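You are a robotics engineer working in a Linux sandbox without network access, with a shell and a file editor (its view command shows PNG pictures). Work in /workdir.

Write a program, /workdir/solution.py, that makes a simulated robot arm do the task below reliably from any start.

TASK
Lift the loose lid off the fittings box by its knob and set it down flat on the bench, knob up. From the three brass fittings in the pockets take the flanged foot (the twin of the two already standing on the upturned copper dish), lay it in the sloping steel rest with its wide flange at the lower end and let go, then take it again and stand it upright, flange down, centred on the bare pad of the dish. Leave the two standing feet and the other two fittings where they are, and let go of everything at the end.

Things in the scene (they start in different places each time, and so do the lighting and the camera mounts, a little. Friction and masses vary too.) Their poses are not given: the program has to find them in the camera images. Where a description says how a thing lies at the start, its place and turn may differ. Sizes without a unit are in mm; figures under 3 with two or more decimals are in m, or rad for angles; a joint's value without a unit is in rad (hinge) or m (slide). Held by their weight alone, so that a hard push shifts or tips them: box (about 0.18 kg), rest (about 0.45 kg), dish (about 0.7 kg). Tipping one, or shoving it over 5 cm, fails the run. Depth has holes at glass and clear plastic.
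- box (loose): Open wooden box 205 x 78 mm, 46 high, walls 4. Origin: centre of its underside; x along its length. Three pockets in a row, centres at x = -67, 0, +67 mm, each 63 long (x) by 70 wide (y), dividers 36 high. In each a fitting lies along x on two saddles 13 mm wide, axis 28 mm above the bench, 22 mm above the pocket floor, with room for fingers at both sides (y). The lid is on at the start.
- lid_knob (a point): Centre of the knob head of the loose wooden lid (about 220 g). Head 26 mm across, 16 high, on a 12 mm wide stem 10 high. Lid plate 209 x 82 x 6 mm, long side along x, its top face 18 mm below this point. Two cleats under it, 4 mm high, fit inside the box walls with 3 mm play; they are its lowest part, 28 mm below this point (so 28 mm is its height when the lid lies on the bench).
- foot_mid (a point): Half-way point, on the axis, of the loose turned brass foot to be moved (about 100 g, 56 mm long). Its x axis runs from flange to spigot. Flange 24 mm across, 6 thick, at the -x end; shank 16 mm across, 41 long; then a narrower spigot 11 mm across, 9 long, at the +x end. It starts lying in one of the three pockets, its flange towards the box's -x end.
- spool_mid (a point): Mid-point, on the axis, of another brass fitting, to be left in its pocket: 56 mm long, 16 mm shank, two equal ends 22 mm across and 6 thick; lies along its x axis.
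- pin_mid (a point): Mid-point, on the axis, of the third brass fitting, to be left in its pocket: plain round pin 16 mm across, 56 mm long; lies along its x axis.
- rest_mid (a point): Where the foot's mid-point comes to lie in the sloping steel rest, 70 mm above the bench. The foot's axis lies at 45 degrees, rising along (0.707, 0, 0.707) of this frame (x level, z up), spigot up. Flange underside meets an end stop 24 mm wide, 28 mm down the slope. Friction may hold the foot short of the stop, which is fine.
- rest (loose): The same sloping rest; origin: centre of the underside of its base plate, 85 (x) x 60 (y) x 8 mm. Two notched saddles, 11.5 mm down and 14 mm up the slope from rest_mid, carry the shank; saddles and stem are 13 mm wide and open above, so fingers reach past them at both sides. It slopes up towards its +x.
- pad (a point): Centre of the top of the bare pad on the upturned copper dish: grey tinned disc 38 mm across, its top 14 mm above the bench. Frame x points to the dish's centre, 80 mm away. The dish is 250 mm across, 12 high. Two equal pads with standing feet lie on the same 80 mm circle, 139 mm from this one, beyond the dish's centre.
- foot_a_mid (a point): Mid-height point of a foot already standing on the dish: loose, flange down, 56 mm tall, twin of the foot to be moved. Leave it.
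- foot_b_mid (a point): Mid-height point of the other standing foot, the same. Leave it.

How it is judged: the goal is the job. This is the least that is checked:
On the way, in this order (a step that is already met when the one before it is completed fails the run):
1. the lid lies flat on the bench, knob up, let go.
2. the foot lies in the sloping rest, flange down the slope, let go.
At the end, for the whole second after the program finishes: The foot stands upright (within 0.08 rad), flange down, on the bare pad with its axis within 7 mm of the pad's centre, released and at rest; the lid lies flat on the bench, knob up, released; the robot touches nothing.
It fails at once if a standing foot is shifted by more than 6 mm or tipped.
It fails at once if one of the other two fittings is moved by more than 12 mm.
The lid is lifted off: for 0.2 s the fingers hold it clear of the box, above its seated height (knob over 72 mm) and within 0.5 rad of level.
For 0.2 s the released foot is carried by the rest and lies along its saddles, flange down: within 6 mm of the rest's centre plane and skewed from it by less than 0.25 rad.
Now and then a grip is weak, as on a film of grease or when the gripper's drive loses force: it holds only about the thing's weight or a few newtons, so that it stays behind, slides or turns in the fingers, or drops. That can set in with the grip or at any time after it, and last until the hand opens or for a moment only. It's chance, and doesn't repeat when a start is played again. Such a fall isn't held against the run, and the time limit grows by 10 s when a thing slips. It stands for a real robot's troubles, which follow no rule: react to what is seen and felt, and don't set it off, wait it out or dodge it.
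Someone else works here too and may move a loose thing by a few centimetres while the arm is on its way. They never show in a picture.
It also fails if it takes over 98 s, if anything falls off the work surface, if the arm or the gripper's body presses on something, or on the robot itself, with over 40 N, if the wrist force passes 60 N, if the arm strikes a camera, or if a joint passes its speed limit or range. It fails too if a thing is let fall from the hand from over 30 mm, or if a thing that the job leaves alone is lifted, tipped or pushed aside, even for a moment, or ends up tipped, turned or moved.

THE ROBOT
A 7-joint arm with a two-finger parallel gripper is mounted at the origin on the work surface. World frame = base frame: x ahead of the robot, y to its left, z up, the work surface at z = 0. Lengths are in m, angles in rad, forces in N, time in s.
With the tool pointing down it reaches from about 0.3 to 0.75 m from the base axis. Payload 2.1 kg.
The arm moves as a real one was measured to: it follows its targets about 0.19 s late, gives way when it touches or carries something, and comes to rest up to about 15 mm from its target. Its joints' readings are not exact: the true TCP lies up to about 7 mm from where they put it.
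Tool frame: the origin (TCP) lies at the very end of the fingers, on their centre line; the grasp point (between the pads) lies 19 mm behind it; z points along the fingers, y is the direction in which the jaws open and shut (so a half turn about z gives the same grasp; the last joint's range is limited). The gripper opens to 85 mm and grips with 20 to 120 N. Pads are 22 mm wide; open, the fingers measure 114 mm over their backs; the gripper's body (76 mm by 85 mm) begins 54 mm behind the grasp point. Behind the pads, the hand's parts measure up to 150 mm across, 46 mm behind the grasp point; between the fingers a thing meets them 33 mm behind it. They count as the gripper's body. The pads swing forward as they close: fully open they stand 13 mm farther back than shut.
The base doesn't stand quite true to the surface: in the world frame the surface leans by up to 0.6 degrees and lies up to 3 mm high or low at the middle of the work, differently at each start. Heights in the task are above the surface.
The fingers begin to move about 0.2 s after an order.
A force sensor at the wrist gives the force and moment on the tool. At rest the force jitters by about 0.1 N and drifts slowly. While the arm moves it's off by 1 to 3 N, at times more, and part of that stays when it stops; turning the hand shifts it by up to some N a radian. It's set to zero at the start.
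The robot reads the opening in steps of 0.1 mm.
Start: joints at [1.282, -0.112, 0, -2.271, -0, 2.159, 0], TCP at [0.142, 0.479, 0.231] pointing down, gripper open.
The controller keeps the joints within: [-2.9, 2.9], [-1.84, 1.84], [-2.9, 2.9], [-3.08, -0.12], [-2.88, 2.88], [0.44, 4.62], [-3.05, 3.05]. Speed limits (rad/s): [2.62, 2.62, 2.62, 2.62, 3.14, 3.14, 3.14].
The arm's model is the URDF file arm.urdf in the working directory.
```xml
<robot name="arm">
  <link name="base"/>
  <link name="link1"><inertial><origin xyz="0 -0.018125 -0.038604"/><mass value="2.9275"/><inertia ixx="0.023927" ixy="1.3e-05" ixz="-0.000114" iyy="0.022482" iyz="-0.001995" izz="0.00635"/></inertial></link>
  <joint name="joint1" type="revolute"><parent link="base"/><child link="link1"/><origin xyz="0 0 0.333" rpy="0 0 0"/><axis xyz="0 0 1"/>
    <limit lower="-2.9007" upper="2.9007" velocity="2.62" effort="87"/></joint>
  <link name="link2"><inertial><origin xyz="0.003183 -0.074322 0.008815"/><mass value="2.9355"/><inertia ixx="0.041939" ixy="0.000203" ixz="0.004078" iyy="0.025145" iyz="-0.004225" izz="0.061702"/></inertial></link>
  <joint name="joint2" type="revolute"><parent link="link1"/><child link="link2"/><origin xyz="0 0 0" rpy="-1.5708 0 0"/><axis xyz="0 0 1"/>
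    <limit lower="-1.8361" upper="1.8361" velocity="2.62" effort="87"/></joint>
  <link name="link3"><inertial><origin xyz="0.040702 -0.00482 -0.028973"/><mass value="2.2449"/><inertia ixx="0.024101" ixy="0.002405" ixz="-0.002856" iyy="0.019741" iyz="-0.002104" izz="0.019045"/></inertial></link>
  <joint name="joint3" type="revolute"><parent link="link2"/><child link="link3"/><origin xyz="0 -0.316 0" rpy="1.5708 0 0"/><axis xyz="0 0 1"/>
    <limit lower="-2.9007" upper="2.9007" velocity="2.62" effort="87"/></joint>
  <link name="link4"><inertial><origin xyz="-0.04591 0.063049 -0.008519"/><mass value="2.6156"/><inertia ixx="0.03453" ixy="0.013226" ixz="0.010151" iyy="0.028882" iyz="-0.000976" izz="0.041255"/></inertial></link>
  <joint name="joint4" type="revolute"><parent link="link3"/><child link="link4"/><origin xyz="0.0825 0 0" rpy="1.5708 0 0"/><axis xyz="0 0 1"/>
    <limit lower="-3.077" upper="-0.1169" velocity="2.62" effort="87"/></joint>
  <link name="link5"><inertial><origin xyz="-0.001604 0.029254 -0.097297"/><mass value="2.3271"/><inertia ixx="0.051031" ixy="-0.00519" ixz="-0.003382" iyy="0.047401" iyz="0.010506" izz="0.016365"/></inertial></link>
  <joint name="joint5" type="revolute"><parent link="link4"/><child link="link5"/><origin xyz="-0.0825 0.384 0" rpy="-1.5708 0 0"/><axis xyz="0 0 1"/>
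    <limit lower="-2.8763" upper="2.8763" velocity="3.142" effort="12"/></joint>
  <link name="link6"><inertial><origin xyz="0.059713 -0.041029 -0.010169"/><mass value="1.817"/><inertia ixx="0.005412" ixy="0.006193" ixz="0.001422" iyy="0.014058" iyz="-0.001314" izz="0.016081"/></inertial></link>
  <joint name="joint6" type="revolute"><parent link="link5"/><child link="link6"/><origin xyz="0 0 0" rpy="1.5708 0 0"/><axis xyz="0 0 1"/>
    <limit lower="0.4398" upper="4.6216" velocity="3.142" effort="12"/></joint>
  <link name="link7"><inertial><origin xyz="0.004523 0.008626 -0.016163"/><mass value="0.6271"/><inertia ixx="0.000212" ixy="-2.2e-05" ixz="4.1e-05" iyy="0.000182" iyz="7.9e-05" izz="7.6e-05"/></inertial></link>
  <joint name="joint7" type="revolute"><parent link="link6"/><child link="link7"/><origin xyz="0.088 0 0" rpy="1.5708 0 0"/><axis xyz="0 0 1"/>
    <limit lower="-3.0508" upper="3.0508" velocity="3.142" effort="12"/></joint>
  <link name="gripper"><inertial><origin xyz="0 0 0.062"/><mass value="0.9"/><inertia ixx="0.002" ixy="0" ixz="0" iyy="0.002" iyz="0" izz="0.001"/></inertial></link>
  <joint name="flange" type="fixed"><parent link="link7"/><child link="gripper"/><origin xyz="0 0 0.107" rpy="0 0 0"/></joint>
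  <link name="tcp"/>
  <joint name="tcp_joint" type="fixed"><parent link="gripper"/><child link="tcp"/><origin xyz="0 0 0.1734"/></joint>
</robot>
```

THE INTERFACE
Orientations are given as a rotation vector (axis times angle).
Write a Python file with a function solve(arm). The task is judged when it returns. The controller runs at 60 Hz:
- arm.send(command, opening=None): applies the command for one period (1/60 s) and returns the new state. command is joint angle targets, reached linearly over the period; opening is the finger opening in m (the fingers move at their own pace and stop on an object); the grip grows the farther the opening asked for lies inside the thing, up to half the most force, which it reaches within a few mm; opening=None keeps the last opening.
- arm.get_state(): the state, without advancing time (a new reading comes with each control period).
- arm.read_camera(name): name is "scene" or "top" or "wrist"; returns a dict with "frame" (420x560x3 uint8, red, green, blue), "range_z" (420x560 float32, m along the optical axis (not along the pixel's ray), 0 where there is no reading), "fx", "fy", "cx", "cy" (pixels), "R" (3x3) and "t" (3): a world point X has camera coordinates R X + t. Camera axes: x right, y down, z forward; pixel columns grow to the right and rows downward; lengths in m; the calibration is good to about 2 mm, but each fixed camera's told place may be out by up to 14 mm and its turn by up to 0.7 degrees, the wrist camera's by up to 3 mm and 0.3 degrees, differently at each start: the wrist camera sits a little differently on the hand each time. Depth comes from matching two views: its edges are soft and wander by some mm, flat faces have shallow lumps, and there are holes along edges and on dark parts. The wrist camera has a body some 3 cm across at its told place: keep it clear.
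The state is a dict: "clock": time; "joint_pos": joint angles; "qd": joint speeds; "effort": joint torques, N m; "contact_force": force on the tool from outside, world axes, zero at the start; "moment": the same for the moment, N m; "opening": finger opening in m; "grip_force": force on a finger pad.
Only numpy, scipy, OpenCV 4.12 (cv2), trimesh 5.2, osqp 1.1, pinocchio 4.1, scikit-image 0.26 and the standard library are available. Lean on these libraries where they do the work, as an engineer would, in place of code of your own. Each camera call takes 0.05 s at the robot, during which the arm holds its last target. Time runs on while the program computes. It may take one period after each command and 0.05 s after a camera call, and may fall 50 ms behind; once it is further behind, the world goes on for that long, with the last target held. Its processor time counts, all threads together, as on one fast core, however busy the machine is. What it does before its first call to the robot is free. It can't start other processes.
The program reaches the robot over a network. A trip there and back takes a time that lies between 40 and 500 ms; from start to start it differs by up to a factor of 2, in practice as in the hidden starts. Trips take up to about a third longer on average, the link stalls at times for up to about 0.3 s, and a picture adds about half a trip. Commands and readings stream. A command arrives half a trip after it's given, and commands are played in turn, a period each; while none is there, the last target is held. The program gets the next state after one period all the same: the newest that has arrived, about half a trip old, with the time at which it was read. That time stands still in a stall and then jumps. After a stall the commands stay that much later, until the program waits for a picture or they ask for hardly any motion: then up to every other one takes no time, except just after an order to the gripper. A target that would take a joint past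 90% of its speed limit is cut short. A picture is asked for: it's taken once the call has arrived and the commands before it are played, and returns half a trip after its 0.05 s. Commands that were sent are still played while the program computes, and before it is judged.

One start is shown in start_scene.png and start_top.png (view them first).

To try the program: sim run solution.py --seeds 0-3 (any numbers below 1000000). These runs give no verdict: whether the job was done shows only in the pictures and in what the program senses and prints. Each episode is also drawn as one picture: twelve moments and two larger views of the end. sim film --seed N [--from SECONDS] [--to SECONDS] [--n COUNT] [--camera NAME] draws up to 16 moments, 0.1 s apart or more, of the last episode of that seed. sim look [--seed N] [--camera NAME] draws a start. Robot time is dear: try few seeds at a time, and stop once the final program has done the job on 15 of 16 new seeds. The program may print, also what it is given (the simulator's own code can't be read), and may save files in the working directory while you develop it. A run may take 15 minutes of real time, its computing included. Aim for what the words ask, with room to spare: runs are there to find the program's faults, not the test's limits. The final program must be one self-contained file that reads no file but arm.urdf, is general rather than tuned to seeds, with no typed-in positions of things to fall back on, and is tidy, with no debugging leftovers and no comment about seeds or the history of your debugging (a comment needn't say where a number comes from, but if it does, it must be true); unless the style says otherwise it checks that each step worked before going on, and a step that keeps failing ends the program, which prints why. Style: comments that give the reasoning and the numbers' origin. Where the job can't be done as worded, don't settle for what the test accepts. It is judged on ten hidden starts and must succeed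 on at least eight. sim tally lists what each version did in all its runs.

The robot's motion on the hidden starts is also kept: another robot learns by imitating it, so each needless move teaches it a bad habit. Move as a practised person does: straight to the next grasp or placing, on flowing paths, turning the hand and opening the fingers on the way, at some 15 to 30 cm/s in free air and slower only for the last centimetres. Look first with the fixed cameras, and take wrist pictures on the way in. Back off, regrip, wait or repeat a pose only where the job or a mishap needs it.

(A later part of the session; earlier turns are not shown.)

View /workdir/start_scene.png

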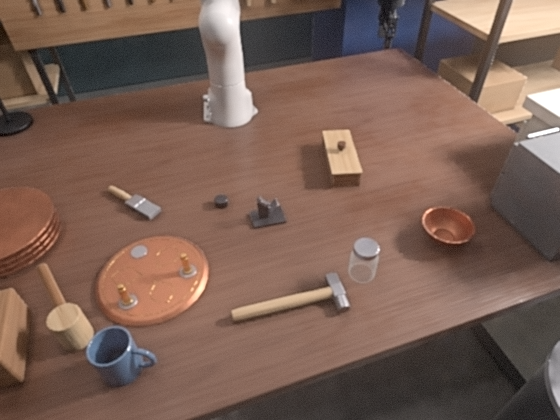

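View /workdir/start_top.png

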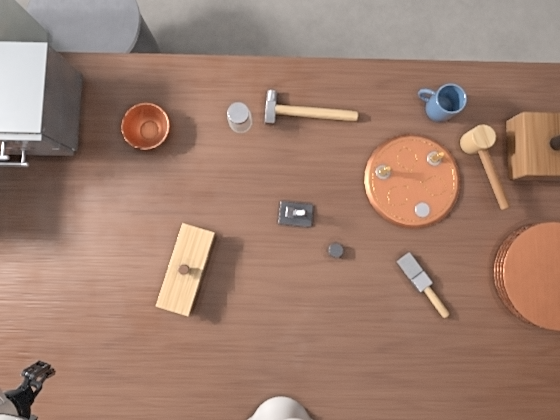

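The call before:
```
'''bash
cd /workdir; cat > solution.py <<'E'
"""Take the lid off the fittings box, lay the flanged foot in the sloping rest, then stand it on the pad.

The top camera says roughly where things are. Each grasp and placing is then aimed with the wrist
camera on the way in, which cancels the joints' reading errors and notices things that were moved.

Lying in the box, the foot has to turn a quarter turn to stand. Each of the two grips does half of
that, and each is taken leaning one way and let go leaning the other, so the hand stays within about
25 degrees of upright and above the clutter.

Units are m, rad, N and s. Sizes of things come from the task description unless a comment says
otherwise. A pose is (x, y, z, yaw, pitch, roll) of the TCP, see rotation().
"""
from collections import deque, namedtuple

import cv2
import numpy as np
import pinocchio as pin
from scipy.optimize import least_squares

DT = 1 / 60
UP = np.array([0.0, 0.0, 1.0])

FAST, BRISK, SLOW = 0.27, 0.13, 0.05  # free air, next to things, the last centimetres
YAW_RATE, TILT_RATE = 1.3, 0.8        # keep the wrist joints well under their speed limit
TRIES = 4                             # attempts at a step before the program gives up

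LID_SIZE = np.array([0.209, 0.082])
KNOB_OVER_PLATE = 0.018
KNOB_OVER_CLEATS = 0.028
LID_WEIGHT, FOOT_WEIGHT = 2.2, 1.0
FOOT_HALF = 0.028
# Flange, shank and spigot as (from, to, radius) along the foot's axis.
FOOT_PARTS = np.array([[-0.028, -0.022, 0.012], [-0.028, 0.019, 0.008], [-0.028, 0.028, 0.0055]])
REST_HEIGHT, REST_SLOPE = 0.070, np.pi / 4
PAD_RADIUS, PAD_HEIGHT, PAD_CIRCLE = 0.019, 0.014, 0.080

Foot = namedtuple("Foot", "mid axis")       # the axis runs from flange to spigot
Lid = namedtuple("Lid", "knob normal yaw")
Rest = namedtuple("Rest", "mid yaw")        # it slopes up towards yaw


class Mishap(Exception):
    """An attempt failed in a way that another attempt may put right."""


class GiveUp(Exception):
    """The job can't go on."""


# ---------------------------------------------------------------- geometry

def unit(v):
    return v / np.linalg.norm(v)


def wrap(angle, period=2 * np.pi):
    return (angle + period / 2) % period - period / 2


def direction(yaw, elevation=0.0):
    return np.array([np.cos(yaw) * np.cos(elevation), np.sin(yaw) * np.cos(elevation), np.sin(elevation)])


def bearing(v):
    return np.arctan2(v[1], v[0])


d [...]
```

        settled = len(goals) + len(self.BLEND)
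        for i, self.goal in enumerate(goals + [pose] * (len(self.BLEND) + 45)):
            self.tick()
            if (unloaded - self.force) @ ahead > max_force:
                self.goal = np.r_[self.position + 0.001 * ahead, self.pose[3:]]
                self.legs.extend(np.linspace(self.pose, self.goal, len(self.BLEND)))
                return False
            if i >= settled - 8 and np.linalg.norm(self.position - pose[:3]) < tolerance:
                break
        return True

    def grip(self, width, weight):
        """Close on a thing of the given width and check that it is there and firmly held."""
        self.opening, self.free = 0.0, False
        openings = deque(maxlen=6)
        for i in range(round(1.6 / DT)):
            self.tick()
            openings.append(self.state["opening"])
            if i > 20 and self.state["grip_force"] > 35 and np.ptp(openings) < 0.0003:
                break
        self.free = True
        if not -0.004 < self.state["opening"] - width < 0.004:
            raise Mishap(f"the fingers closed to {1000 * self.state['opening']:.0f} mm")
        self.weight, self.empty_below = weight, 0.55 * width

    def release(self, opening):
        """Open the fingers, and return as soon as they are clear of the thing."""
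        clear = min(self.state["opening"] + 0.008, opening - 0.002)
        self.opening, self.empty_below, self.free = opening, None, False
        for _ in range(round(1.5 / DT)):
            self.tick()
            if self.state["grip_force"] < 10:
                self.weight = 0.0
            if self.state["opening"] > clear:
                break
        self.weight, self.free = 0.0, True


# ---------------------------------------------------------------- pictures

class Picture:
    """A camera reading as world points and colours."""

    def __init__(self, reading, shift=0.0):
        self.depth = reading["range_z"]
        self.rgb = reading["frame"]
        self.axes = np.array(reading["R"])
        self.eye = -self.axes.T @ reading["t"] + shift
        self.focal = reading["fx"]
        rows, columns = self.depth.shape
        rays = np.ones((rows, columns, 3), np.float32)
        rays[..., 0] = (np.arange(columns) - reading["cx"]) / reading["fx"]
        rays[..., 1] = ((np.arange(rows) - reading["cy"]) / reading["fy"])[:, None]
        self.rays = cv2.transform(rays, self.axes.T)
        self.points = self.rays * self.depth[..., None] + self.eye.astype(np.float32)
        self.valid = self.depth > 0
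        self.hue, self.saturation, self.value = cv2.split(cv2.cvtColor(cv2.blur(self.rgb, (3, 3)), cv2.COLOR_RGB2HSV))

    def level(self):
        """Find the bench, and every point's height above it."""
        sample = self.points[::5, ::5][self.valid[::5, ::5]]
        sample = sample[(abs(sample[:, 2]) < 0.035) & (np.hypot(sample[:, 0], sample[:, 1]) < 0.9)]
        self.bench, self.normal = fit_plane(sample, 0.04, lowest=True) or (np.zeros(3), UP)
        self.height = self.height_of(self.points)

    def height_of(self, point):
        return point @ self.normal.astype(np.float32) - np.float32(self.bench @ self.normal)

    def near(self, place, radius):
        return self.valid & ((self.points[..., 0] - place[0]) ** 2 + (self.points[..., 1] - place[1]) ** 2 < radius ** 2)

    @property
    def brass(self):
        """Measured in OpenCV hues: bench, box and copper 8-10, pale wood 14-16 but dull, brass 14-30."""
        yellow = (self.hue >= 18) & (self.saturation > 35) | (self.hue >= 13) & (self.saturation > 95)
        return self.valid & yellow & (self.hue <= 35) & (self.value > 45)


class WristCamera:
    """Takes wrist pictures, with the error of the camera's mount taken out by looking at the fingers."""

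    def __init__(self, robot):
        self.robot = robot
        reading = robot.arm.read_camera("wrist")
        picture = Picture(reading)
        position, axes = robot.fk(robot.state["joint_pos"])
        self.eye_in_tool, self.axes_in_tool = (picture.eye - position) @ axes, picture.axes @ axes
        self.shift = self.mount_error(picture, position, axes, robot.state["opening"])

    @staticmethod
    def mount_error(picture, position, axes, opening):
        """Where the open pads are (22 mm wide, tips 13 mm behind the TCP) minus where they are seen."""
        x, y, z = np.moveaxis((picture.points - position) @ axes, -1, 0)
        fingers = cv2.medianBlur((picture.valid & (z < 0.02)).astype(np.uint8), 5) > 0
        pads = shrink(fingers, 7) & picture.valid & (z > -0.045)
        faces = [np.median(y[pads & (side * y > 0) & (abs(x) < 0.007) & (abs(y) < 0.05)]) for side in (-1, 1)]
        seen_y = np.mean(faces)
        seen_x = np.median(x[pads & (abs(abs(y - seen_y) - opening / 2 - 0.005) < 0.002)])

        # Depth edges wander, so the tips' range is taken from the gap between them in the colour picture,
        # where the grey pads stand against the red-brown bench.
        redness = picture.rgb[..., 0].astype(float) - picture.rgb[..., 2]
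        middle = fingers.shape[1] // 2
        top = np.argmax(fingers.sum(1) > 10)
        tips = []
        for row in range(top + 16, top + 32):
            edges = []
            for side in (-1, 1):
                columns = middle + side * (np.argmax(fingers[row, middle::side]) + np.arange(-10, 9))
                bench, pad = redness[row, columns[:4]].mean(), redness[row, columns[-3:]].mean()
                share = np.clip((redness[row, columns] - pad) / max(bench - pad, 1), 0, 1)
                edges.append(columns[0] + side * (np.clip(2 * share - 0.5, 0, 1).sum() - 0.5))
            depth = opening * picture.focal / (edges[1] - edges[0])
            tips.append((picture.eye + depth * picture.rays[row, round(np.mean(edges))] - position) @ axes[:, 2])
        error = np.array([-0.011 - seen_x, -seen_y, -0.013 - np.median(tips)])
        return np.clip(np.nan_to_num(error), -0.004, 0.004)

    def look(self):
        """A picture that also knows the tool's pose at that moment, with the hand masked out."""
        reading = self.robot.arm.read_camera("wrist")
        tool_axes = np.array(reading["R"]).T @ self.axes_in_tool
        picture = Picture(reading, tool_axes @ self.shift)
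        picture.tool_axes = tool_axes
        picture.tcp = picture.eye - tool_axes @ (self.eye_in_tool + self.shift)
        x, y, z = cv2.split(cv2.transform(picture.points, np.c_[tool_axes.T, -picture.tcp @ tool_axes]))
        beside = abs(y) > self.robot.state["opening"] / 2 - 0.001
        hand = picture.valid & (z < 0.001) & (abs(x) < 0.024) & (beside | (z < -0.05))
        picture.valid &= ~grow(hand & ~picture.brass, 5)
        picture.level()
        return picture


class Survey:
    """What the top camera sees at the start: rough places of things, and a height map of the bench."""

    CELL = 0.005
    CORNER = np.array([0.0, -0.7])
    SHAPE = (200, 280)

    def __init__(self, reading):
        picture = Picture(reading)
        picture.level()
        cells = self.cell(picture.points[picture.valid])
        index = np.ravel_multi_index(cells, self.SHAPE)
        count = np.bincount(index, minlength=np.prod(self.SHAPE)).reshape(self.SHAPE)

        def average(values):
            total = np.bincount(index, values[picture.valid], count.size).reshape(self.SHAPE)
            return (total / np.maximum(count, 1)).astype(np.float32)
        self.heights = average(picture.height)
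        self.saturation = average(picture.saturation)
        # Cells without a reading are behind something, glass, or off the bench.
        self.taken = (abs(cv2.blur(self.heights, (3, 3))) > 0.007) | (cv2.medianBlur((count == 0).astype(np.uint8), 3) > 0)
        self.knob, self.box_yaw, self.rest = self.find_box_and_rest(picture)
        self.pad, self.standing = self.find_pads()

    def cell(self, points):
        cells = ((points[..., :2] - self.CORNER) / self.CELL).astype(int)
        return np.clip(cells[..., 0], 0, self.SHAPE[0] - 1), np.clip(cells[..., 1], 0, self.SHAPE[1] - 1)

    @staticmethod
    def find_box_and_rest(picture):
        """Among the things over 30 mm high, those that best match the lid's and the rest's outline."""
        tall = picture.near((0, 0), 0.85) & (picture.height > 0.03)
        boxes, rests = [], []
        for blob in blobs(grow(tall, 3), 40):
            blob &= tall
            xy, height = picture.points[blob][:, :2], picture.height[blob]
            centre, length, width, yaw = rectangle(xy)
            top = np.percentile(height, 95)
            boxes.append((np.abs([length, width] - LID_SIZE).sum() + abs(np.median(height) - 0.052), centre, yaw))
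            if np.median(picture.saturation[blob]) < 70:
                yaw = bearing(np.linalg.eigh(np.cov(xy.T))[1][:, 1])
                if np.cov(xy @ direction(yaw)[:2], height)[0, 1] < 0:
                    yaw += np.pi
                # Measured on the rest: its upper part is 52 mm long, 24 wide and 75 high.
                rests.append((abs(length - 0.052) + abs(width - 0.024) + abs(top - 0.072), centre, yaw))
        box, rest = (min(found, key=lambda f: f[0], default=(1,)) for found in (boxes, rests))
        if box[0] > 0.05 or rest[0] > 0.04:
            raise GiveUp("the top camera doesn't show the " + ("box" if box[0] > 0.05 else "rest"))
        return np.r_[box[1], 0.070], box[2], Rest(np.r_[rest[1], REST_HEIGHT], rest[2])

    def find_pads(self):
        """The dish is a low disc; of three places spread evenly round it, one is grey and two are tall."""
        low = ((self.heights > 0.007) & (self.heights < 0.02)).astype(np.float32)
        disc = cv2.getStructuringElement(cv2.MORPH_ELLIPSE, (49, 49)).astype(np.float32)
        cover = cv2.filter2D(low, -1, disc / disc.sum(), borderType=cv2.BORDER_CONSTANT)
        if cover.max() < 0.6:
            raise GiveUp("the top camera doesn't show the dish")
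        centre = self.CORNER + self.CELL * (np.argwhere(cover > cover.max() - 0.02).mean(0) + 0.5)
        angles = np.radians(np.arange(0, 360, 2))
        ring = centre + PAD_CIRCLE * np.c_[np.cos(angles), np.sin(angles)]
        colour = cv2.blur(self.saturation, (5, 5))[self.cell(ring)]
        tall = np.clip(cv2.blur(cv2.dilate(self.heights, np.ones((5, 5))), (3, 3))[self.cell(ring)] / 0.04, 0, 1)
        best = np.argmax(np.roll(tall, 60) + np.roll(tall, -60) - 2 * tall - 2 * colour / np.median(colour))
        return np.r_[ring[best], PAD_HEIGHT], ring[[best - 60, best - 120]]

    def highest(self, start, end):
        """Top of whatever stands within 6 cm of the line between two places."""
        line = np.linspace(start[:2], end[:2], 40)
        return min(float(cv2.dilate(self.heights, np.ones((25, 25)))[self.cell(line)].max()), 0.15)

    def free_spot(self, near, yaw, size, avoid):
        """The closest place in easy reach for a rectangle, with room round it and away from avoid's points."""
        taken = self.taken.copy()
        taken[self.cell(avoid)] = True
        room = cv2.distanceTransform((~taken).astype(np.uint8), cv2.DIST_L2, 3) * self.CELL
        steps = np.arange(-0.3, 0.3, 0.01)
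        spots = near[:2] + np.stack(np.meshgrid(steps, steps), -1).reshape(-1, 2)
        reach = np.linalg.norm(spots, axis=1)
        spots = spots[(reach > 0.36) & (reach < 0.70) & (spots[:, 0] > 0.2)]
        least = room[self.cell(spots[:, None] + outline(np.zeros(2), yaw, size))].min(1)
        # 40 mm of room covers the top camera's error; less is taken only if it saves a long way.
        cost = np.linalg.norm(spots - near[:2], axis=1) + 10 * np.maximum(0.04 - least, 0)
        if least[np.argmin(cost)] < 0.015:
            raise GiveUp("there is no free place on the bench")
        return spots[np.argmin(cost)]


def outline(centre, yaw, size):
    """A grid of points that covers a rectangle."""
    grid = np.stack(np.meshgrid(np.linspace(-0.5, 0.5, 11), np.linspace(-0.5, 0.5, 5)), -1).reshape(-1, 2)
    return centre[:2] + (grid * size) @ np.array([direction(yaw), direction(yaw + np.pi / 2)])[:, :2]


# ---------------------------------------------------------------- things in wrist pictures

def find_plate(picture, place):
    """The lid's plate near a place, as (point, normal, pixels)."""
    raised = picture.near(place, 0.2) & (picture.height > 0.005)
    plane = fit_plane(picture.points[raised & picture.near(place, 0.085)], 0.8)
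    if plane is None:
        return None
    origin, normal = plane
    on_plane = raised & (abs(picture.points @ normal.astype(np.float32) - origin @ normal) < 0.0025)
    parts = blobs(on_plane, 1500)
    return (origin, normal, parts[0]) if parts else None


def find_lid(picture, place):
    plate = find_plate(picture, place)
    if plate is None:
        return None
    origin, normal, pixels = plate
    over = picture.points @ normal.astype(np.float32) - origin @ normal
    centre, _, _, yaw = rectangle(thin(picture.points[pixels], 3000)[:, :2])
    # The knob's top face is 26 mm over the plate and 26 mm across.
    for blob in blobs(picture.near(centre, 0.08) & (over > 0.021) & (over < 0.03), 150):
        top = picture.points[blob]
        middle = top.mean(0)
        if 0.009 < np.percentile(np.linalg.norm(top - middle, axis=1), 90) < 0.016:
            return Lid(middle + (KNOB_OVER_PLATE - (middle - origin) @ normal) * normal, normal, yaw)
    return None


def along_and_off(points, foot):
    offset = points - foot.mid
    along = offset @ foot.axis
    return along, np.sqrt(np.maximum((offset ** 2).sum(1) - along ** 2, 0))


def foot_distance(points, foot):
    along, off = along_and_off(points, foot)
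    ends = np.maximum(FOOT_PARTS[:, :1] - along, along - FOOT_PARTS[:, 1:2])
    sides = off - FOOT_PARTS[:, 2:]
    return (np.hypot(np.maximum(ends, 0), np.maximum(sides, 0)) + np.minimum(np.maximum(ends, sides), 0)).min(0)


def fit_foot(points, guess):
    """The foot that fits the points best, and the share of them that it explains."""
    points = thin(points, 350).astype(float)
    across = np.linalg.svd(guess.axis[None])[2][1:]

    def foot(x):
        return Foot(guess.mid + x[:3], unit(guess.axis + 40 * x[3:] @ across))
    found = foot(robust_fit(lambda x: foot_distance(points, foot(x)), np.zeros(5), 0.001))
    return found, np.mean(abs(foot_distance(points, found)) < 0.002)


def end_widths(points, foot, eye):
    """Widths of the two ends across the line of sight, where depth errors don't spoil them."""
    along = (points - foot.mid) @ foot.axis
    across = points @ unit(np.cross(foot.axis, foot.mid - eye))
    first, last = np.percentile(along, [1, 99])
    return [np.ptp(np.percentile(across[end], [2, 98])) for end in (along < first + 0.007, along > last - 0.005)]


def guess_foot(points, eye):
    """A first guess from a blob's long axis, with the flange at the wider end."""
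    centre = points.mean(0)
    axis = np.linalg.eigh(np.cov(points.T))[1][:, 2]
    flange, spigot = end_widths(points, Foot(centre, axis), eye)
    axis = axis * np.sign(flange - spigot + 1e-9)
    away = unit(np.cross(axis, np.cross(centre - eye, axis)))
    return Foot(centre + np.mean(np.percentile((points - centre) @ axis, [1, 99])) * axis + 0.006 * away, axis)


def find_feet(picture, place, radius):
    """All feet near a place. Their ends, 24 and 11 mm wide, tell them from spool (22, 22) and pin (16, 16)."""
    feet = []
    brass = picture.brass & picture.near(place, radius) & (picture.height > 0.003)
    for blob in blobs(grow(brass, 3), 150)[:8]:
        points = picture.points[blob & brass]
        along = points @ np.linalg.eigh(np.cov(points.T))[1][:, 2]
        first, last = np.percentile(along, [1, 99])
        # Seen at a slant, fittings in neighbouring pockets (67 mm apart) run together.
        count = int(np.clip(round((last - first + 0.011) / 0.067), 1, 3))
        piece = np.clip((count * (along - first) / (last - first + 1e-9)).astype(int), 0, count - 1)
        for part in (points[piece == i] for i in range(count)):
            if len(part) < 100 or last - first < 0.03:
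                continue
            guess = guess_foot(part, picture.eye)
            flange, spigot = end_widths(part, guess, picture.eye)
            if 0.017 < flange < 0.028 and spigot < 0.65 * flange:
                foot, explained = fit_foot(part, guess)
                if explained > 0.6:
                    feet.append(foot)
    return sorted(feet, key=lambda foot: np.linalg.norm(foot.mid[:2] - place[:2]))


def track_foot(picture, expected):
    """The foot, if it is about where it is expected, even when partly hidden."""
    points = picture.points[picture.brass & picture.near(expected.mid, 0.05)]
    points = points[foot_distance(points, expected) < 0.007]
    if len(points) < 250:
        return None
    foot, explained = fit_foot(points, expected)
    along, off = along_and_off(points, foot)
    has_flange = np.sum((abs(along + 0.025) < 0.005) & (off > 0.0095) & (off < 0.014)) > 25
    return foot if explained > 0.7 and has_flange and np.ptp(along) > 0.035 else None


def find_held_foot(picture, expected):
    """The foot between the fingers, in the tool frame; it may have slid or turned from where it was."""
    axes, tcp = picture.tool_axes, picture.tcp
    foot = track_foot(picture, Foot(tcp + axes @ expected.mid, axes @ expected.axis))
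    if foot is None:
        points = picture.points[picture.brass & picture.near(tcp, 0.06)]
        local = (points - tcp) @ axes
        points = points[(abs(local[:, 1]) < 0.014) & (np.linalg.norm(local, axis=1) < 0.06)]
        if len(points) < 250:
            return None
        guess = guess_foot(points, picture.eye)
        foot, explained = max((fit_foot(points, Foot(guess.mid, way * guess.axis)) for way in (1, -1)), key=lambda f: f[1])
        if explained < 0.6:
            return None
    # The flat pads keep its axis in their plane.
    return Foot((foot.mid - tcp) @ axes, unit(foot.axis @ axes * [1, 0, 1]))


# The rest as boxes (low corner, high corner); sizes not in the description were measured in wrist pictures.
# Base plate and stem in the rest's frame; bed, step under the flange and end stop in the slope's frame.
REST_LEVEL = np.array([[[-42, -29.5, 0], [42, 29.5, 8]], [[-2.5, -6, 0], [14, 6, 50]]]) / 1000
REST_SLOPED = np.array([[[-14, -6, -20], [17, 6, -8]], [[-30, -6, -20], [0, 6, -14.5]], [[-32, -11.5, -18], [-28, 11.5, 6]]]) / 1000


def rest_distance(points, x, y, yaw):
    local = (points - [x, y, 0]) @ pin.rpy.rpyToMatrix(0, 0, yaw)
    sloped = (local - REST_HEIGHT * UP) @ pin.rpy.rpyToMatrix(0, -REST_SLOPE, 0)
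    return np.minimum(box_distance(local, REST_LEVEL[:, :1], REST_LEVEL[:, 1:]).min(0),
                      box_distance(sloped, REST_SLOPED[:, :1], REST_SLOPED[:, 1:]).min(0))


def find_rest(picture, expected, foot=None):
    """The rest near where it is expected. The points of the given foot are left out."""
    steel = picture.near(expected.mid, 0.11) & (picture.height > 0.0055) & (picture.height < 0.08)
    plates = []
    flat = steel & (picture.height < 0.0105) & (picture.saturation < 60)
    for blob in blobs(grow(flat, 3), 800):
        centre, length, width, yaw = rectangle(picture.points[blob & flat][:, :2])
        plates.append((abs(length - 0.085) + abs(width - 0.06), centre, yaw))
    misfit, centre, yaw = min(plates, key=lambda p: p[0], default=(1, 0, 0))
    if misfit > 0.035:
        return None
    yaw = expected.yaw + wrap(yaw - expected.yaw, np.pi)

    # Depth edges are soft: keep only points where the depth is smooth, or that lie on the plate.
    smooth = cv2.morphologyEx(picture.depth, cv2.MORPH_GRADIENT, np.ones((3, 3))) < 0.006
    upper = steel & smooth & picture.near(centre, 0.035) & (picture.height > 0.02) & ~picture.brass
    rim = flat & picture.near(centre, 0.06) & grow(picture.valid & (picture.height < 0.004), 9)
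    points = np.r_[thin(picture.points[upper], 200), thin(picture.points[rim], 250)].astype(float)
    if foot is not None:
        points = points[foot_distance(points, foot) > 0.003]
    if len(points) < 100:
        return None
    height = picture.height_of(points)
    points = np.c_[(points - height[:, None] * picture.normal)[:, :2], height]
    x, y, yaw = robust_fit(lambda p: rest_distance(points, *p), np.r_[centre, yaw], 0.001)
    if np.mean(abs(rest_distance(points, x, y, yaw)) < 0.002) < 0.6:
        return None
    base = np.array([x, y, 0])
    return Rest(base - picture.height_of(base) * UP + REST_HEIGHT * picture.normal, yaw)


def find_pad(picture, expected):
    """Centre of the bare pad: a circle fitted to the line where its grey meets the dish's copper."""
    low = picture.near(expected, 0.095) & (picture.height > -0.003) & (picture.height < 0.018)
    grey = low & (picture.saturation < 50)
    copper = low & (picture.saturation >= 50) & (picture.hue < 14)
    found = []
    for blob in blobs(cv2.medianBlur(grey.astype(np.uint8), 5), 300)[:5]:
        face = picture.points[blob & grey]
        level = np.median(face[:, 2])
        rays = picture.rays[(blob & grow(copper, 3) & ~shrink(blob, 3))]
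        if len(rays) < 30:
            continue
        edge = (picture.eye + rays * ((level - picture.eye[2]) / rays[:, 2:]))[:, :2]

        def misfit(centre):
            return np.linalg.norm(edge - centre, axis=1) - PAD_RADIUS
        centre = robust_fit(misfit, face[:, :2].mean(0).astype(float), 0.0007)
        filled = np.mean(np.linalg.norm(face[:, :2] - centre, axis=1) < 0.011)
        if np.mean(abs(misfit(centre)) < 0.0015) > 0.6 and filled > 0.15:
            found.append(np.r_[centre, level])
    return min(found, key=lambda pad: np.linalg.norm(pad - expected), default=None)


# ---------------------------------------------------------------- the job

class Job:
    def __init__(self, arm):
        self.robot = Robot(arm)
        self.survey = Survey(arm.read_camera("top"))
        self.camera = WristCamera(self.robot)
        self.lid = Lid(self.survey.knob, UP, self.survey.box_yaw)
        self.rest, self.pad = self.survey.rest, self.survey.pad
        self.box = None          # the lid as it was seen on the box
        self.bias = np.zeros(3)  # wrist camera's places minus top camera's
        self.held = None         # the foot in the tool frame
        self.rested = False

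    def look(self):
        self.robot.slow_down()
        return self.camera.look()

    def travel(self, pose, hang=0.0):
        """Go to a pose, arching over what stands on the way. A carried thing hangs that far under the TCP."""
        robot = self.robot
        start = robot.goal
        distance = np.linalg.norm(pose[:2] - start[:2])
        clear = self.survey.highest(start[:2] - self.bias[:2], pose[:2] - self.bias[:2]) + hang + 0.02
        if distance > 0.06 and clear > min(start[2], pose[2]):
            for share in (0.02 / distance, 1 - 0.03 / distance):
                via = start + share * (pose - start)
                via[2] = max(via[2], clear)
                robot.move(via)
        robot.move(pose)

    def rise(self, height=0.05):
        """Get clear after a mishap."""
        self.robot.move(shifted(self.robot.goal, height * UP), BRISK)

    # ---- the lid

    def lid_grasp(self):
        """Pads flat on the knob's head, fingertips 9 mm over the plate, jaws across the lid."""
        knob, normal, yaw = self.lid
        yaw = nearest_yaw(yaw, knob, bearing(knob), np.pi)
        pitch, roll = 0.0, 0.0
        if normal[2] < np.cos(0.06):
            pitch, roll = -np.arcsin(normal @ direction(yaw)), -np.arcsin(normal @ direction(yaw + np.pi / 2))
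        return pose_holding(np.array([0, 0, -0.009]), knob, yaw, pitch, roll)

    def see_lid(self):
        lid = find_lid(self.look(), self.lid.knob)
        if lid is None:
            raise Mishap("the lid's knob isn't in sight")
        self.lid = lid

    def lid_is_down(self, picture):
        lid = find_lid(picture, self.lid.knob)
        if lid is None:
            return False
        self.lid = lid
        flat = angle_between(lid.normal, picture.normal) < 0.05
        return flat and abs(picture.height_of(lid.knob) - KNOB_OVER_CLEATS) < 0.004

    def take_lid(self):
        robot = self.robot
        robot.move(backed_off(self.lid_grasp(), 0.03), BRISK)
        self.see_lid()
        if self.box is None or self.lid.normal[2] > 0.998 and abs(self.lid.knob[2] - self.box.knob[2]) < 0.003:
            self.box = self.lid
        if np.linalg.norm((self.lid_grasp() - robot.goal)[:2]) > 0.012:
            robot.move(backed_off(self.lid_grasp(), 0.025), BRISK)
        if not robot.arrive(self.lid_grasp(), 1.5 * SLOW, 0.004, 8):
            raise Mishap("the fingers met something on the way to the knob")
        robot.grip(0.025, LID_WEIGHT)

    def set_lid_down(self):
        robot = self.robot
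        knob_in_hand = (self.lid.knob - robot.goal[:3]) @ rotation(robot.goal)
        yaw = robot.goal[3]
        # The lid stays off the box, and off the way from there to the rest.
        avoid = np.r_[outline(self.box.knob, self.box.yaw, LID_SIZE), np.linspace(self.box.knob, self.rest.mid, 30)[:, :2]]
        spot = self.survey.free_spot(self.lid.knob - self.bias, yaw, LID_SIZE, avoid - self.bias[:2]) + self.bias[:2]
        # 30 mm up, the cleats pass well over the box's walls.
        lifted = np.r_[robot.goal[:2], max(robot.goal[2], self.box.knob[2] - 0.009) + 0.03, yaw, 0, 0]
        robot.move(lifted, 0.7 * BRISK)
        above = np.r_[spot, lifted[2:]]
        if np.linalg.norm(spot - lifted[:2]) > 0.16:
            self.travel(above, 0.02)
        else:
            robot.move(above, 0.8 * FAST)
        robot.move(shifted(above, -0.04 * UP), BRISK)

        picture = self.look()
        plate = find_plate(picture, picture.tcp)
        if plate is None:
            raise GiveUp("the lid isn't in sight in the hand")
        origin, normal, _ = plate
        knob = picture.tcp + picture.tool_axes @ knob_in_hand
        knob += (KNOB_OVER_PLATE - (knob - origin) @ normal) * normal
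        pitch = np.arcsin(picture.tool_axes[2, 0]) + np.arcsin((normal - picture.normal) @ direction(yaw))
        place = knob + (KNOB_OVER_CLEATS - picture.height_of(knob)) * UP
        pose = pose_holding((knob - picture.tcp) @ picture.tool_axes, place, yaw, np.clip(pitch, -0.6, 0.6))
        robot.move(shifted(pose, 0.015 * UP), BRISK)
        robot.arrive(shifted(pose, -0.001 * UP), SLOW, 0.002, 4)
        if robot.position[2] > pose[2] + 0.008:
            self.survey.taken[self.survey.cell(outline(spot - self.bias[:2], yaw, LID_SIZE / 2))] = True
            print("the lid met something on the bench, trying another place")
            self.lid = Lid(robot.goal[:3] + rotation(robot.goal) @ knob_in_hand, UP, yaw)
            return self.set_lid_down()
        robot.release(0.055)
        self.lid = Lid(place, UP, yaw)

    def box_view(self):
        """The camera over the middle of the box, and the hand already leaning for the foot."""
        yaw = nearest_yaw(self.box.yaw, self.box.knob, self.robot.goal[3], np.pi)
        return np.r_[self.box.knob + 0.025 * direction(yaw) + 0.04 * UP, yaw, -REST_SLOPE / 2, 0]

    def open_box(self):
        """Returns a picture of the open box."""
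        robot = self.robot
        robot.opening = 0.06
        robot.move(backed_off(self.lid_grasp(), 0.075))
        self.see_lid()
        # The top camera is off by about the same everywhere, unless the box was moved meanwhile.
        bias = (self.lid.knob - self.survey.knob) * [1, 1, 0]
        if np.linalg.norm(bias) < 0.028:
            self.bias = bias
        self.rest, self.pad = Rest(self.rest.mid + self.bias, self.rest.yaw), self.pad + self.bias
        for _ in range(TRIES):
            try:
                self.take_lid()
                self.set_lid_down()
                robot.move(shifted(robot.goal, 0.045 * UP), 1.3 * BRISK)
                robot.move(self.box_view())
                picture = self.look()
                if self.lid_is_down(picture):
                    return picture
                place = self.lid.knob
            except Mishap as mishap:
                print("lid:", mishap)
                place = robot.position
                robot.release(0.06)
            robot.move(np.r_[robot.goal[:2], max(robot.goal[2], 0.11), robot.goal[3:]], BRISK)
            robot.move(np.r_[place[:2], 0.15, robot.goal[3], 0, 0])
            picture = self.look()
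            self.lid = find_lid(picture, place) or find_lid(picture, self.lid.knob)
            if self.lid is None:
                raise GiveUp("the lid isn't in sight with its knob up")
            if self.lid_is_down(picture):
                robot.move(self.box_view())
                return self.look()
        raise GiveUp("the lid couldn't be set on the bench")

    # ---- the foot

    def next_slope(self, foot):
        """The slope of the foot's axis at the next placing. Lying flat, it can get upright only by way of the rest."""
        return np.pi / 2 if self.rested and foot.axis[2] > 0.5 else REST_SLOPE

    def foot_grasp(self, foot, picture):
        """Pose and opening for taking the foot, as near the ideal as the things round it allow."""
        slope = np.arcsin(foot.axis[2])
        turn = self.next_slope(foot) - slope
        current = self.robot.goal[3]
        if foot.axis[2] > 0.99:
            sides = [(current + change, 1) for change in (0, 0.8, -0.8, 1.6)]
        else:
            sides = [(bearing(foot.axis), 1), (bearing(foot.axis) + np.pi, -1)]
        around = picture.points[picture.near(foot.mid, 0.08) & (picture.height > 0.004)]
        around = thin(around[foot_distance(around, foot) > 0.004], 2500)
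        options = []
        for yaw, side in sides:
            yaw = nearest_yaw(yaw, foot.mid, current)
            # With the camera on the flange's side (side 1) it sees the foot best.
            turning = 0.3 * abs(yaw - current) + (side < 0) + 9 * (abs(yaw - bearing(foot.mid)) > 2.8)
            for lean, slide, opening in [(0.5, 0, 0.03), (0.5, 0, 0.024), (0.1, 0, 0.028), (0.5, 0.008, 0.026), (0.5, -0.005, 0.026)]:
                if slope - lean * -turn > 0.7:
                    # End on: the upper half of the shank lies along the middle of the pads.
                    along, depth = 0.008, 0.012
                else:
                    # Across, at the centre of mass, and so shallow that the tips stay above the rest's bed.
                    along, depth = -0.004, 0.006
                pose = pose_holding(np.array([0, 0, -depth]), foot.mid + (along + slide) * foot.axis, yaw, -side * lean * turn)
                pose[2] += max(0, 0.002 + 0.011 * abs(np.sin(pose[4])) - picture.height_of(pose[:3]))
                x, y, z = ((around - pose[:3]) @ rotation(pose)).T
                # The pads are about 8 mm thick; from 25 mm up, the fingers measure 15.
                thick = np.where(z < -0.025, 0.016, 0.009)
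                hit = (abs(x) < 0.013) & (z < 0.001) & (abs(y) > opening / 2 - 0.002) & (abs(y) < opening / 2 + thick)
                ideal = (lean, slide, opening) == (0.5, 0, 0.03)
                options.append((turning + 0.4 * (not ideal) + 0.05 * hit.sum(), pose, opening))
        return min(options, key=lambda option: option[0])[1:]

    def take_foot(self, foot, picture):
        robot = self.robot
        pose, robot.opening = self.foot_grasp(foot, picture)
        for _ in range(TRIES):
            if np.linalg.norm(pose[:3] - robot.goal[:3]) < 0.035 and abs(pose[3:] - robot.goal[3:]).max() < 0.2:
                break
            if abs(pose[3] - robot.goal[3]) > 0.5:
                robot.move(np.r_[backed_off(pose, 0.03)[:2], max(robot.goal[2], 0.11), pose[3:]])
            robot.move(backed_off(pose, 0.05), 0.7 * FAST)
            robot.move(backed_off(pose, 0.03), BRISK)
            picture = self.look()
            foot = track_foot(picture, foot) or next(iter(self.loose_feet(picture, foot.mid, 0.1)), None)
            if foot is None:
                raise Mishap("it is no longer in sight")
            pose, robot.opening = self.foot_grasp(foot, picture)
        if not robot.arrive(pose, SLOW, 0.002, 7):
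            raise Mishap("the fingers met something on the way to it")
        robot.grip(0.015, FOOT_WEIGHT)
        position, axes = robot.fk(robot.state["joint_pos"])
        self.held = Foot((foot.mid - position) @ axes * [1, 0, 1], unit(foot.axis @ axes * [1, 0, 1]))
        if self.in_rest(foot):
            # Straight up, the flange would graze the lower saddle.
            robot.move(shifted(pose, 0.025 * direction(self.rest.yaw, 2.0)), 0.7 * BRISK)
            robot.move(shifted(robot.goal, 0.015 * UP), BRISK)
        else:
            # A pocket leaves 3.5 mm at either end until the foot is over the walls.
            robot.move(shifted(pose, 0.015 * UP), 0.7 * BRISK)
            robot.move(shifted(pose, 0.05 * UP), BRISK)

    def held_slope(self):
        """Slope of the held foot's axis when the hand is upright, counted from tool x."""
        return np.arctan2(-self.held.axis[2], self.held.axis[0])

    def rest_pose(self):
        """The foot 1 mm over the saddles and 3 mm short of the stop, to slide home when let go."""
        pitch, yaw = min((wrap(REST_SLOPE - self.held_slope()), self.rest.yaw),
                         (wrap(np.pi - REST_SLOPE - self.held_slope()), self.rest.yaw + np.pi), key=lambda o: abs(o[0]))
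        mid = self.rest.mid + 0.003 * direction(self.rest.yaw, REST_SLOPE) + 0.001 * direction(self.rest.yaw, REST_SLOPE + np.pi / 2)
        return pose_holding(self.held.mid, mid, nearest_yaw(yaw, mid, self.robot.goal[3]), pitch)

    def pad_pose(self):
        """The foot upright with its flange just on the pad. Any yaw will do, so the hand keeps its own."""
        yaw = bearing(self.pad) + np.clip(self.robot.goal[3] - bearing(self.pad), -2.4, 2.4)
        return pose_holding(self.held.mid, self.pad + (FOOT_HALF - 0.0005) * UP, yaw, wrap(np.pi / 2 - self.held_slope()))

    def see_rest(self, picture):
        held = Foot(picture.tcp + picture.tool_axes @ self.held.mid, picture.tool_axes @ self.held.axis)
        rest = find_rest(picture, self.rest, held)
        self.rest = rest or self.rest
        return rest is not None

    def see_pad(self, picture):
        pad = find_pad(picture, self.pad)
        self.pad = self.pad if pad is None else pad
        return pad is not None

    def place_foot(self, target_pose, see_target, way_in, name):
        """Carry the foot to a target, looking at both from 60 and from 15 mm, and let go. way_in points back from it."""
        robot = self.robot
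        self.travel(shifted(target_pose(), 0.06 * way_in()), 0.03)
        seen, misses = False, 0
        for _ in range(2 * TRIES):
            picture = self.look()
            self.held = find_held_foot(picture, self.held) or self.held
            seen = see_target(picture) or seen
            pose = target_pose()
            if abs(pose[4]) > 0.95:
                self.put_aside()
                raise Mishap("it turned too far in the fingers")
            if not seen:
                misses += 1
                robot.move(shifted(pose, 0.09 * UP + 0.04 * direction(2.1 * misses)))
                continue
            near = shifted(pose, 0.015 * way_in())
            off = near - robot.goal
            if np.linalg.norm(off[:3]) > 0.006 or abs(off[3:]).max() > 0.12:
                if np.linalg.norm(np.cross(off[:3], way_in())) > 0.012:
                    robot.move(shifted(pose, 0.04 * way_in()), BRISK)
                robot.move(near, BRISK)
                continue
            robot.arrive(pose, 0.7 * SLOW, 0.0015, 3.5)
            if np.linalg.norm(robot.position - pose[:3]) < 0.005:
                robot.release(0.036)
                position, axes = robot.fk(robot.state["joint_pos"])
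                return Foot(position + axes @ self.held.mid, axes @ self.held.axis)
            print(f"foot: it met the {name} too early, aiming again")
            robot.move(near, SLOW)
        self.put_aside()
        raise GiveUp(f"the foot couldn't be lined up with the {name}")

    def put_aside(self):
        """Lower the held foot until it touches a free part of the bench, and let go."""
        robot = self.robot
        avoid = outline(self.lid.knob - self.bias, self.lid.yaw, LID_SIZE)
        spot = self.survey.free_spot(robot.goal[:3] - self.bias, 0, np.array([0.1, 0.1]), avoid) + self.bias[:2]
        self.travel(np.r_[spot, 0.08, robot.goal[3], 0, 0], 0.05)
        picture = self.look()
        bench = picture.tcp[2] - picture.height_of(picture.tcp)
        robot.arrive(np.r_[spot, bench + 0.003, robot.goal[3:]], SLOW, 0.002, 3.5)
        robot.release(0.036)

    def in_rest(self, foot):
        offset = foot.mid - self.rest.mid
        slope = direction(self.rest.yaw, REST_SLOPE)
        return np.linalg.norm(np.cross(offset, slope)) < 0.005 and abs(offset @ slope) < 0.012 and angle_between(foot.axis, slope) < 0.17

    def on_pad(self, foot):
        base = foot.mid - FOOT_HALF * foot.axis
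        return foot.axis[2] > np.cos(0.15) and np.linalg.norm((base + foot.mid)[:2] / 2 - self.pad[:2]) < 0.005

    def loose_feet(self, picture, place, radius):
        """Feet near a place, but for the two that stand on the dish."""
        standing = self.survey.standing + (self.pad - self.survey.pad)[:2]
        return [foot for foot in find_feet(picture, place, radius)
                if foot.axis[2] < 0.9 or np.linalg.norm(standing - foot.mid[:2], axis=1).min() > 0.06]

    def search_foot(self, place):
        """Look for the foot where it was last, then from higher up, then wherever a fixed camera shows brass."""
        robot = self.robot
        robot.opening = 0.06

        def views():
            yield place, 0.14
            yield place, 0.24
            for spot in self.brass_spots(place):
                yield spot, 0.15
        robot.move(np.r_[robot.goal[:2], max(robot.goal[2], 0.11), robot.goal[3:]], BRISK)
        for spot, height in views():
            yaw = bearing(spot) + np.clip(robot.goal[3] - bearing(spot), -2.4, 2.4)
            robot.move(np.r_[spot[:2] + 0.03 * direction(yaw)[:2], height, yaw, -0.25, 0])
            picture = self.look()
            for foot in self.loose_feet(picture, spot, 0.3):
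                if np.linalg.norm(foot.mid[:2]) > 0.78:
                    raise GiveUp("the foot has rolled out of reach")
                return foot, picture
        raise GiveUp("the foot is nowhere in sight")

    def brass_spots(self, place):
        spots = []
        for name in ("scene", "top"):
            picture = Picture(self.robot.arm.read_camera(name))
            picture.level()
            brass = picture.brass & picture.near((0, 0), 0.78) & ~picture.near((0, 0), 0.25) & (abs(picture.height) < 0.05)
            for blob in blobs(brass, 15):
                points = picture.points[blob]
                spot = points.mean(0)
                new = all(np.linalg.norm((spot - other)[:2]) > 0.06 for other in spots)
                if new and 0.025 < rectangle(points[:, :2])[1] < 0.075:
                    spots.append(spot)
        return sorted(spots, key=lambda spot: np.linalg.norm(spot - place[:3]))[:5]

    def lay_in_rest(self):
        """Returns the foot as it is then seen, and the picture."""
        robot = self.robot
        foot = self.place_foot(self.rest_pose, self.see_rest, lambda: direction(self.rest.yaw, 2.0), "rest")
        # The open fingers swing round the foot to the next grip, a little way back for the look.
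        yaw = robot.goal[3]
        side = np.sign(np.cos(yaw - self.rest.yaw))
        robot.move(pose_holding(np.array([0, 0, 0.006]), self.rest.mid + 0.006 * foot.axis, yaw, -side * np.pi / 8), BRISK)
        picture = self.look()
        return track_foot(picture, Foot(self.rest.mid, direction(self.rest.yaw, REST_SLOPE))), picture

    def stand_on_pad(self):
        """Returns the foot as it is then seen, and the picture."""
        robot = self.robot
        foot = self.place_foot(self.pad_pose, self.see_pad, lambda: UP, "pad")
        robot.move(backed_off(robot.goal, 0.05), BRISK)
        picture = self.look()
        self.see_pad(picture)
        return track_foot(picture, foot), picture

    def move_foot(self, picture):
        robot = self.robot
        place = self.box.knob
        foot = next(iter(self.loose_feet(picture, place, 0.15)), None)
        # Two rounds do the job; the others are for mishaps.
        for _ in range(2 + TRIES):
            if foot is None:
                foot, picture = self.search_foot(place)
            if np.linalg.norm(foot.mid - self.rest.mid) < 0.05:
                self.rest = find_rest(picture, self.rest, foot) or self.rest
                self.rested = self.rested or self.in_rest(foot)
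            if self.rested and self.on_pad(foot):
                return
            try:
                upright = self.next_slope(foot) > REST_SLOPE
                self.take_foot(foot, picture)
                foot, picture = self.stand_on_pad() if upright else self.lay_in_rest()
                place = self.pad if upright else self.rest.mid
            except Mishap as mishap:
                print("foot:", mishap)
                foot, place = None, robot.position
                robot.release(0.03)
        if foot is None or not (self.rested and self.on_pad(foot)):
            raise GiveUp("the foot couldn't be stood on the pad")


def solve(arm):
    try:
        job = Job(arm)
        job.move_foot(job.open_box())
        job.robot.wait(0.2)
        print("done: the lid lies on the bench and the foot stands on the pad")
    except (GiveUp, Mishap) as reason:
        print("stopped:", reason)
E
cat > t10.py <<'E'
from base import *
import solution as S,glob
from armsim import Sim
class Fake:
    def __init__(s,st,c): s.st=st;s.c=c
    def get_state(s): return s.st
    def read_camera(s,n): return s.c[n]
for n in range(4):
    d=pickle.load(open(f'data/g{n}.pkl','rb'));t=time.time();sv=S.Survey(d['top']);t1=time.time();r=S.Robot(Fake(d['s'],d));t2=time.time();cam=S.WristCamera(r)
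    print(sv.knob,sv.box_yaw,sv.rest,sv.pad,sv.standing.ravel(),'\n   ',cam.shift*1000,t1-t,time.time()-t2,sv.free_spot(sv.knob,sv.box_yaw,S.LID_SIZE,np.linspace(sv.knob,sv.rest.mid,30)))
log,pics=pickle.load(open(glob.glob('data/e*.pkl')[0],'rb'))
f=Fake(pics[1]['state'],{'wrist':pics[1]});r=S.Robot(f);cam=S.WristCamera(r);print(cam.shift)
def P(i):
    f.c['wrist']=pics[i];r.state=pics[i]['state'];return cam.look()
def T(name,i,fn,*a):
    t=time.time();p=P(i);t1=time.time();o=fn(p,*a);print(name,i,o,'%.0f+%.0f ms'%((t1-t)*1e3,(time.time()-t1)*1e3))
for i in(2,3,4,5):T('lid',i,S.find_lid,np.array([.44,.29,.07]))
for i in(8,9,10):T('lid',i,S.find_lid,np.array([.44,.41,.07]))
for i in(10,12,13,14):T('feet',i,S.find_feet,np.array([.44,.29,.07]),.15)
for i in(15,16,17,18):T('rest',i,S.find_rest,sv.rest if 0 else S.Rest(np.array([.49,-.09,.07]),-2.1))
for i in(19,20):T('pad',i,S.find_pad,np.array([.454,-.367,.014]));T('feet',i,S.find_feet,np.array([.54,-.367,.014]),.2)
E
python3 t10.py
cat > t11.py <<'E'
from base import *
import solution as S,sys
from armsim import Sim
def trial(seed,delay,var):
    a=Sim(seed,delay,var);r=S.Robot(a);g=np.random.default_rng(seed);out=[]
    for (x,y,z,yaw,p) in[(.5,.3,.06,0,0),(.5,.42,.02,0,0),(.55,.3,.025,0,-.39),(.55,0,.07,-1.57,.39),(.55,0,.07,-1.57,-.39),(.5,-.33,.04,-1.57,.39)]:
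        pose=np.array([x+g.uniform(-.08,.08),y,z,yaw+g.uniform(-.4,.4),p,0])
        r.move(S.shifted(S.backed_off(pose,.06),g.uniform(-.01,.01,3)));r.slow_down();[a.send(a.c[-1]) for _ in range(12)]
        r.move(S.backed_off(pose,.015),S.BRISK);r.slow_down();[a.send(a.c[-1]) for _ in range(12)]
        t=a.t;r.arrive(pose,.035,.0015,5);dt=a.t-t;e=np.linalg.norm(r.position-pose[:3]);r.free=False;r.wait(.4)
        out.append([dt,e*1e3,np.linalg.norm(r.position-pose[:3])*1e3,np.linalg.norm(pin.log3(r.fk(a.q)[1]@S.rotation(pose).T))*57]);r.free=True
        r.move(S.shifted(pose,[0,0,.05]),S.BRISK)
    return out
for delay,var in((7,.05),(7,.2),(14,.2)):
    o=np.array([trial(s,delay,var) for s in range(3)]).reshape(-1,4);print(delay,var,o.mean(0),o.max(0))
E
python3 t11.py
```

```text
[0.405  0.2967 0.07  ] 0.039892675907219836 Rest(mid=array([ 0.7728, -0.3406,  0.07  ]), yaw=np.float64(4.729069082889713)) [ 0.3961 -0.2803  0.014 ] [ 0.5136 -0.2069  0.5185 -0.3453] 
    [ 0.7884 -0.803   2.6411] 0.10281014442443848 0.03185296058654785 [0.445  0.4467]
[ 0.6028 -0.5069  0.07  ] 0.3654702569234815 Rest(mid=array([0.6407, 0.0955, 0.07  ]), yaw=np.float64(5.02953763250418)) [ 0.4753 -0.3643  0.014 ] [ 0.5403 -0.2419  0.6138 -0.3594] 
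    [-1.164  -3.0565  1.6499] 0.07179021835327148 0.023101806640625 [ 0.3028 -0.2369]
[0.6146 0.3222 0.07  ] 3.024776687640939 Rest(mid=array([ 0.5812, -0.0713,  0.07  ]), yaw=np.float64(4.417112248461203)) [ 0.6215 -0.3026  0.014 ] [ 0.7547 -0.2644  0.7212 -0.3988] 
    [-1.4541 -0.6798  0.7732] 0.0550384521484375 0.024488210678100586 [0.5046 0.4822]
[0.4401 0.2897 0.07  ] 3.081550088917303 Rest(mid=array([ 0.4898, -0.0907,  0.07  ]), yaw=np.float64(4.088806423920801)) [ 0.4537 -0.3661  0.014 ] [ 0.5839 -0.3187  0.5599 -0.4552] 
    [-0.8083 -0.0141  2.2783] 0.06233096122741699 0.025021076202392578 [0.4601 0.4297]
[-0.0009  0.0001  0.0023]
lid 2 Lid(knob=array([0.4348, 0.2834, 0.0771]), normal=array([-0.013 ,  0.0022,  0.9999]), yaw=np.float64(3.1297212135566017)) 15+12 ms
lid 3 Lid(knob=array([0.4351, 0.2835, 0.0771]), normal=array([-0.0127,  0.0048,  0.9999]), yaw=np.float64(3.1283663303520237)) 14+12 ms
lid 4 Lid(knob=array([0.4337, 0.2843, 0.077 ]), normal=array([-0.0136, -0.0009,  0.9999]), yaw=np.float64(3.13162484110379)) 14+16 ms
lid 5 Lid(knob=array([0.4331, 0.2854, 0.0769]), normal=array([-0.0131,  0.0017,  0.9999]), yaw=np.float64(3.1263521816195965)) 15+15 ms
lid 8 Lid(knob=array([0.4341, 0.4255, 0.0359]), normal=array([-0.0137, -0.0009,  0.9999]), yaw=np.float64(3.1279981483313204)) 14+15 ms
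lid 9 Lid(knob=array([0.4361, 0.425 , 0.0361]), normal=array([-0.0148, -0.0007,  0.9999]), yaw=np.float64(3.1235269671771864)) 14+14 ms
lid 10 Lid(knob=array([0.4335, 0.4214, 0.0346]), normal=array([-0.013 ,  0.0017,  0.9999]), yaw=np.float64(3.1254251352441402)) 14+13 ms
feet 10 [Foot(mid=array([0.4381, 0.2831, 0.0346]), axis=array([ 0.9997, -0.0126,  0.0215]))] 14+14 ms
feet 12 [] 14+9 ms
feet 13 [Foot(mid=array([0.4366, 0.2841, 0.0344]), axis=array([ 0.9998, -0.0166,  0.0149]))] 13+15 ms
feet 14 [Foot(mid=array([0.4363, 0.2812, 0.0338]), axis=array([ 0.9995, -0.0221,  0.0232]))] 13+14 ms
rest 15 Rest(mid=array([ 0.4887, -0.1001,  0.0752]), yaw=np.float64(-2.0094704868221145)) 14+22 ms
rest 16 Rest(mid=array([ 0.4879, -0.0993,  0.0751]), yaw=np.float64(-2.008683920684539)) 15+18 ms
rest 17 Rest(mid=array([ 0.4891, -0.0997,  0.0757]), yaw=np.float64(-2.0158458525259912)) 14+23 ms
rest 18 Rest(mid=array([ 0.4867, -0.0984,  0.0739]), yaw=np.float64(-2.0274907016376953)) 14+18 ms
pad 19 [ 0.4508 -0.3772  0.0182] 14+6 ms
feet 19 [Foot(mid=array([ 0.5781, -0.3211,  0.0452]), axis=array([0.0061, 0.0021, 1.    ])), Foot(mid=array([ 0.5627, -0.4586,  0.0462]), axis=array([-0.0145,  0.0197,  0.9997])), Foot(mid=array([ 0.5659, -0.4659,  0.0481]), axis=array([-0.1937,  0.3464,  0.9179]))] 14+38 ms
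pad 20 [ 0.4518 -0.3764  0.0179] 14+6 ms
feet 20 [Foot(mid=array([ 0.579 , -0.3201,  0.0453]), axis=array([0.0057, 0.014 , 0.9999]))] 14+32 ms
7 0.05 [1.3407 1.9338 1.7736 0.0806] [1.65   2.954  2.8804 0.2232]
7 0.2 [1.3963 2.1434 1.9365 0.1206] [1.65   4.0619 2.9509 0.2979]
14 0.2 [1.3231 1.8712 1.6304 0.1154] [1.65   5.4432 4.4302 0.307 ]
```

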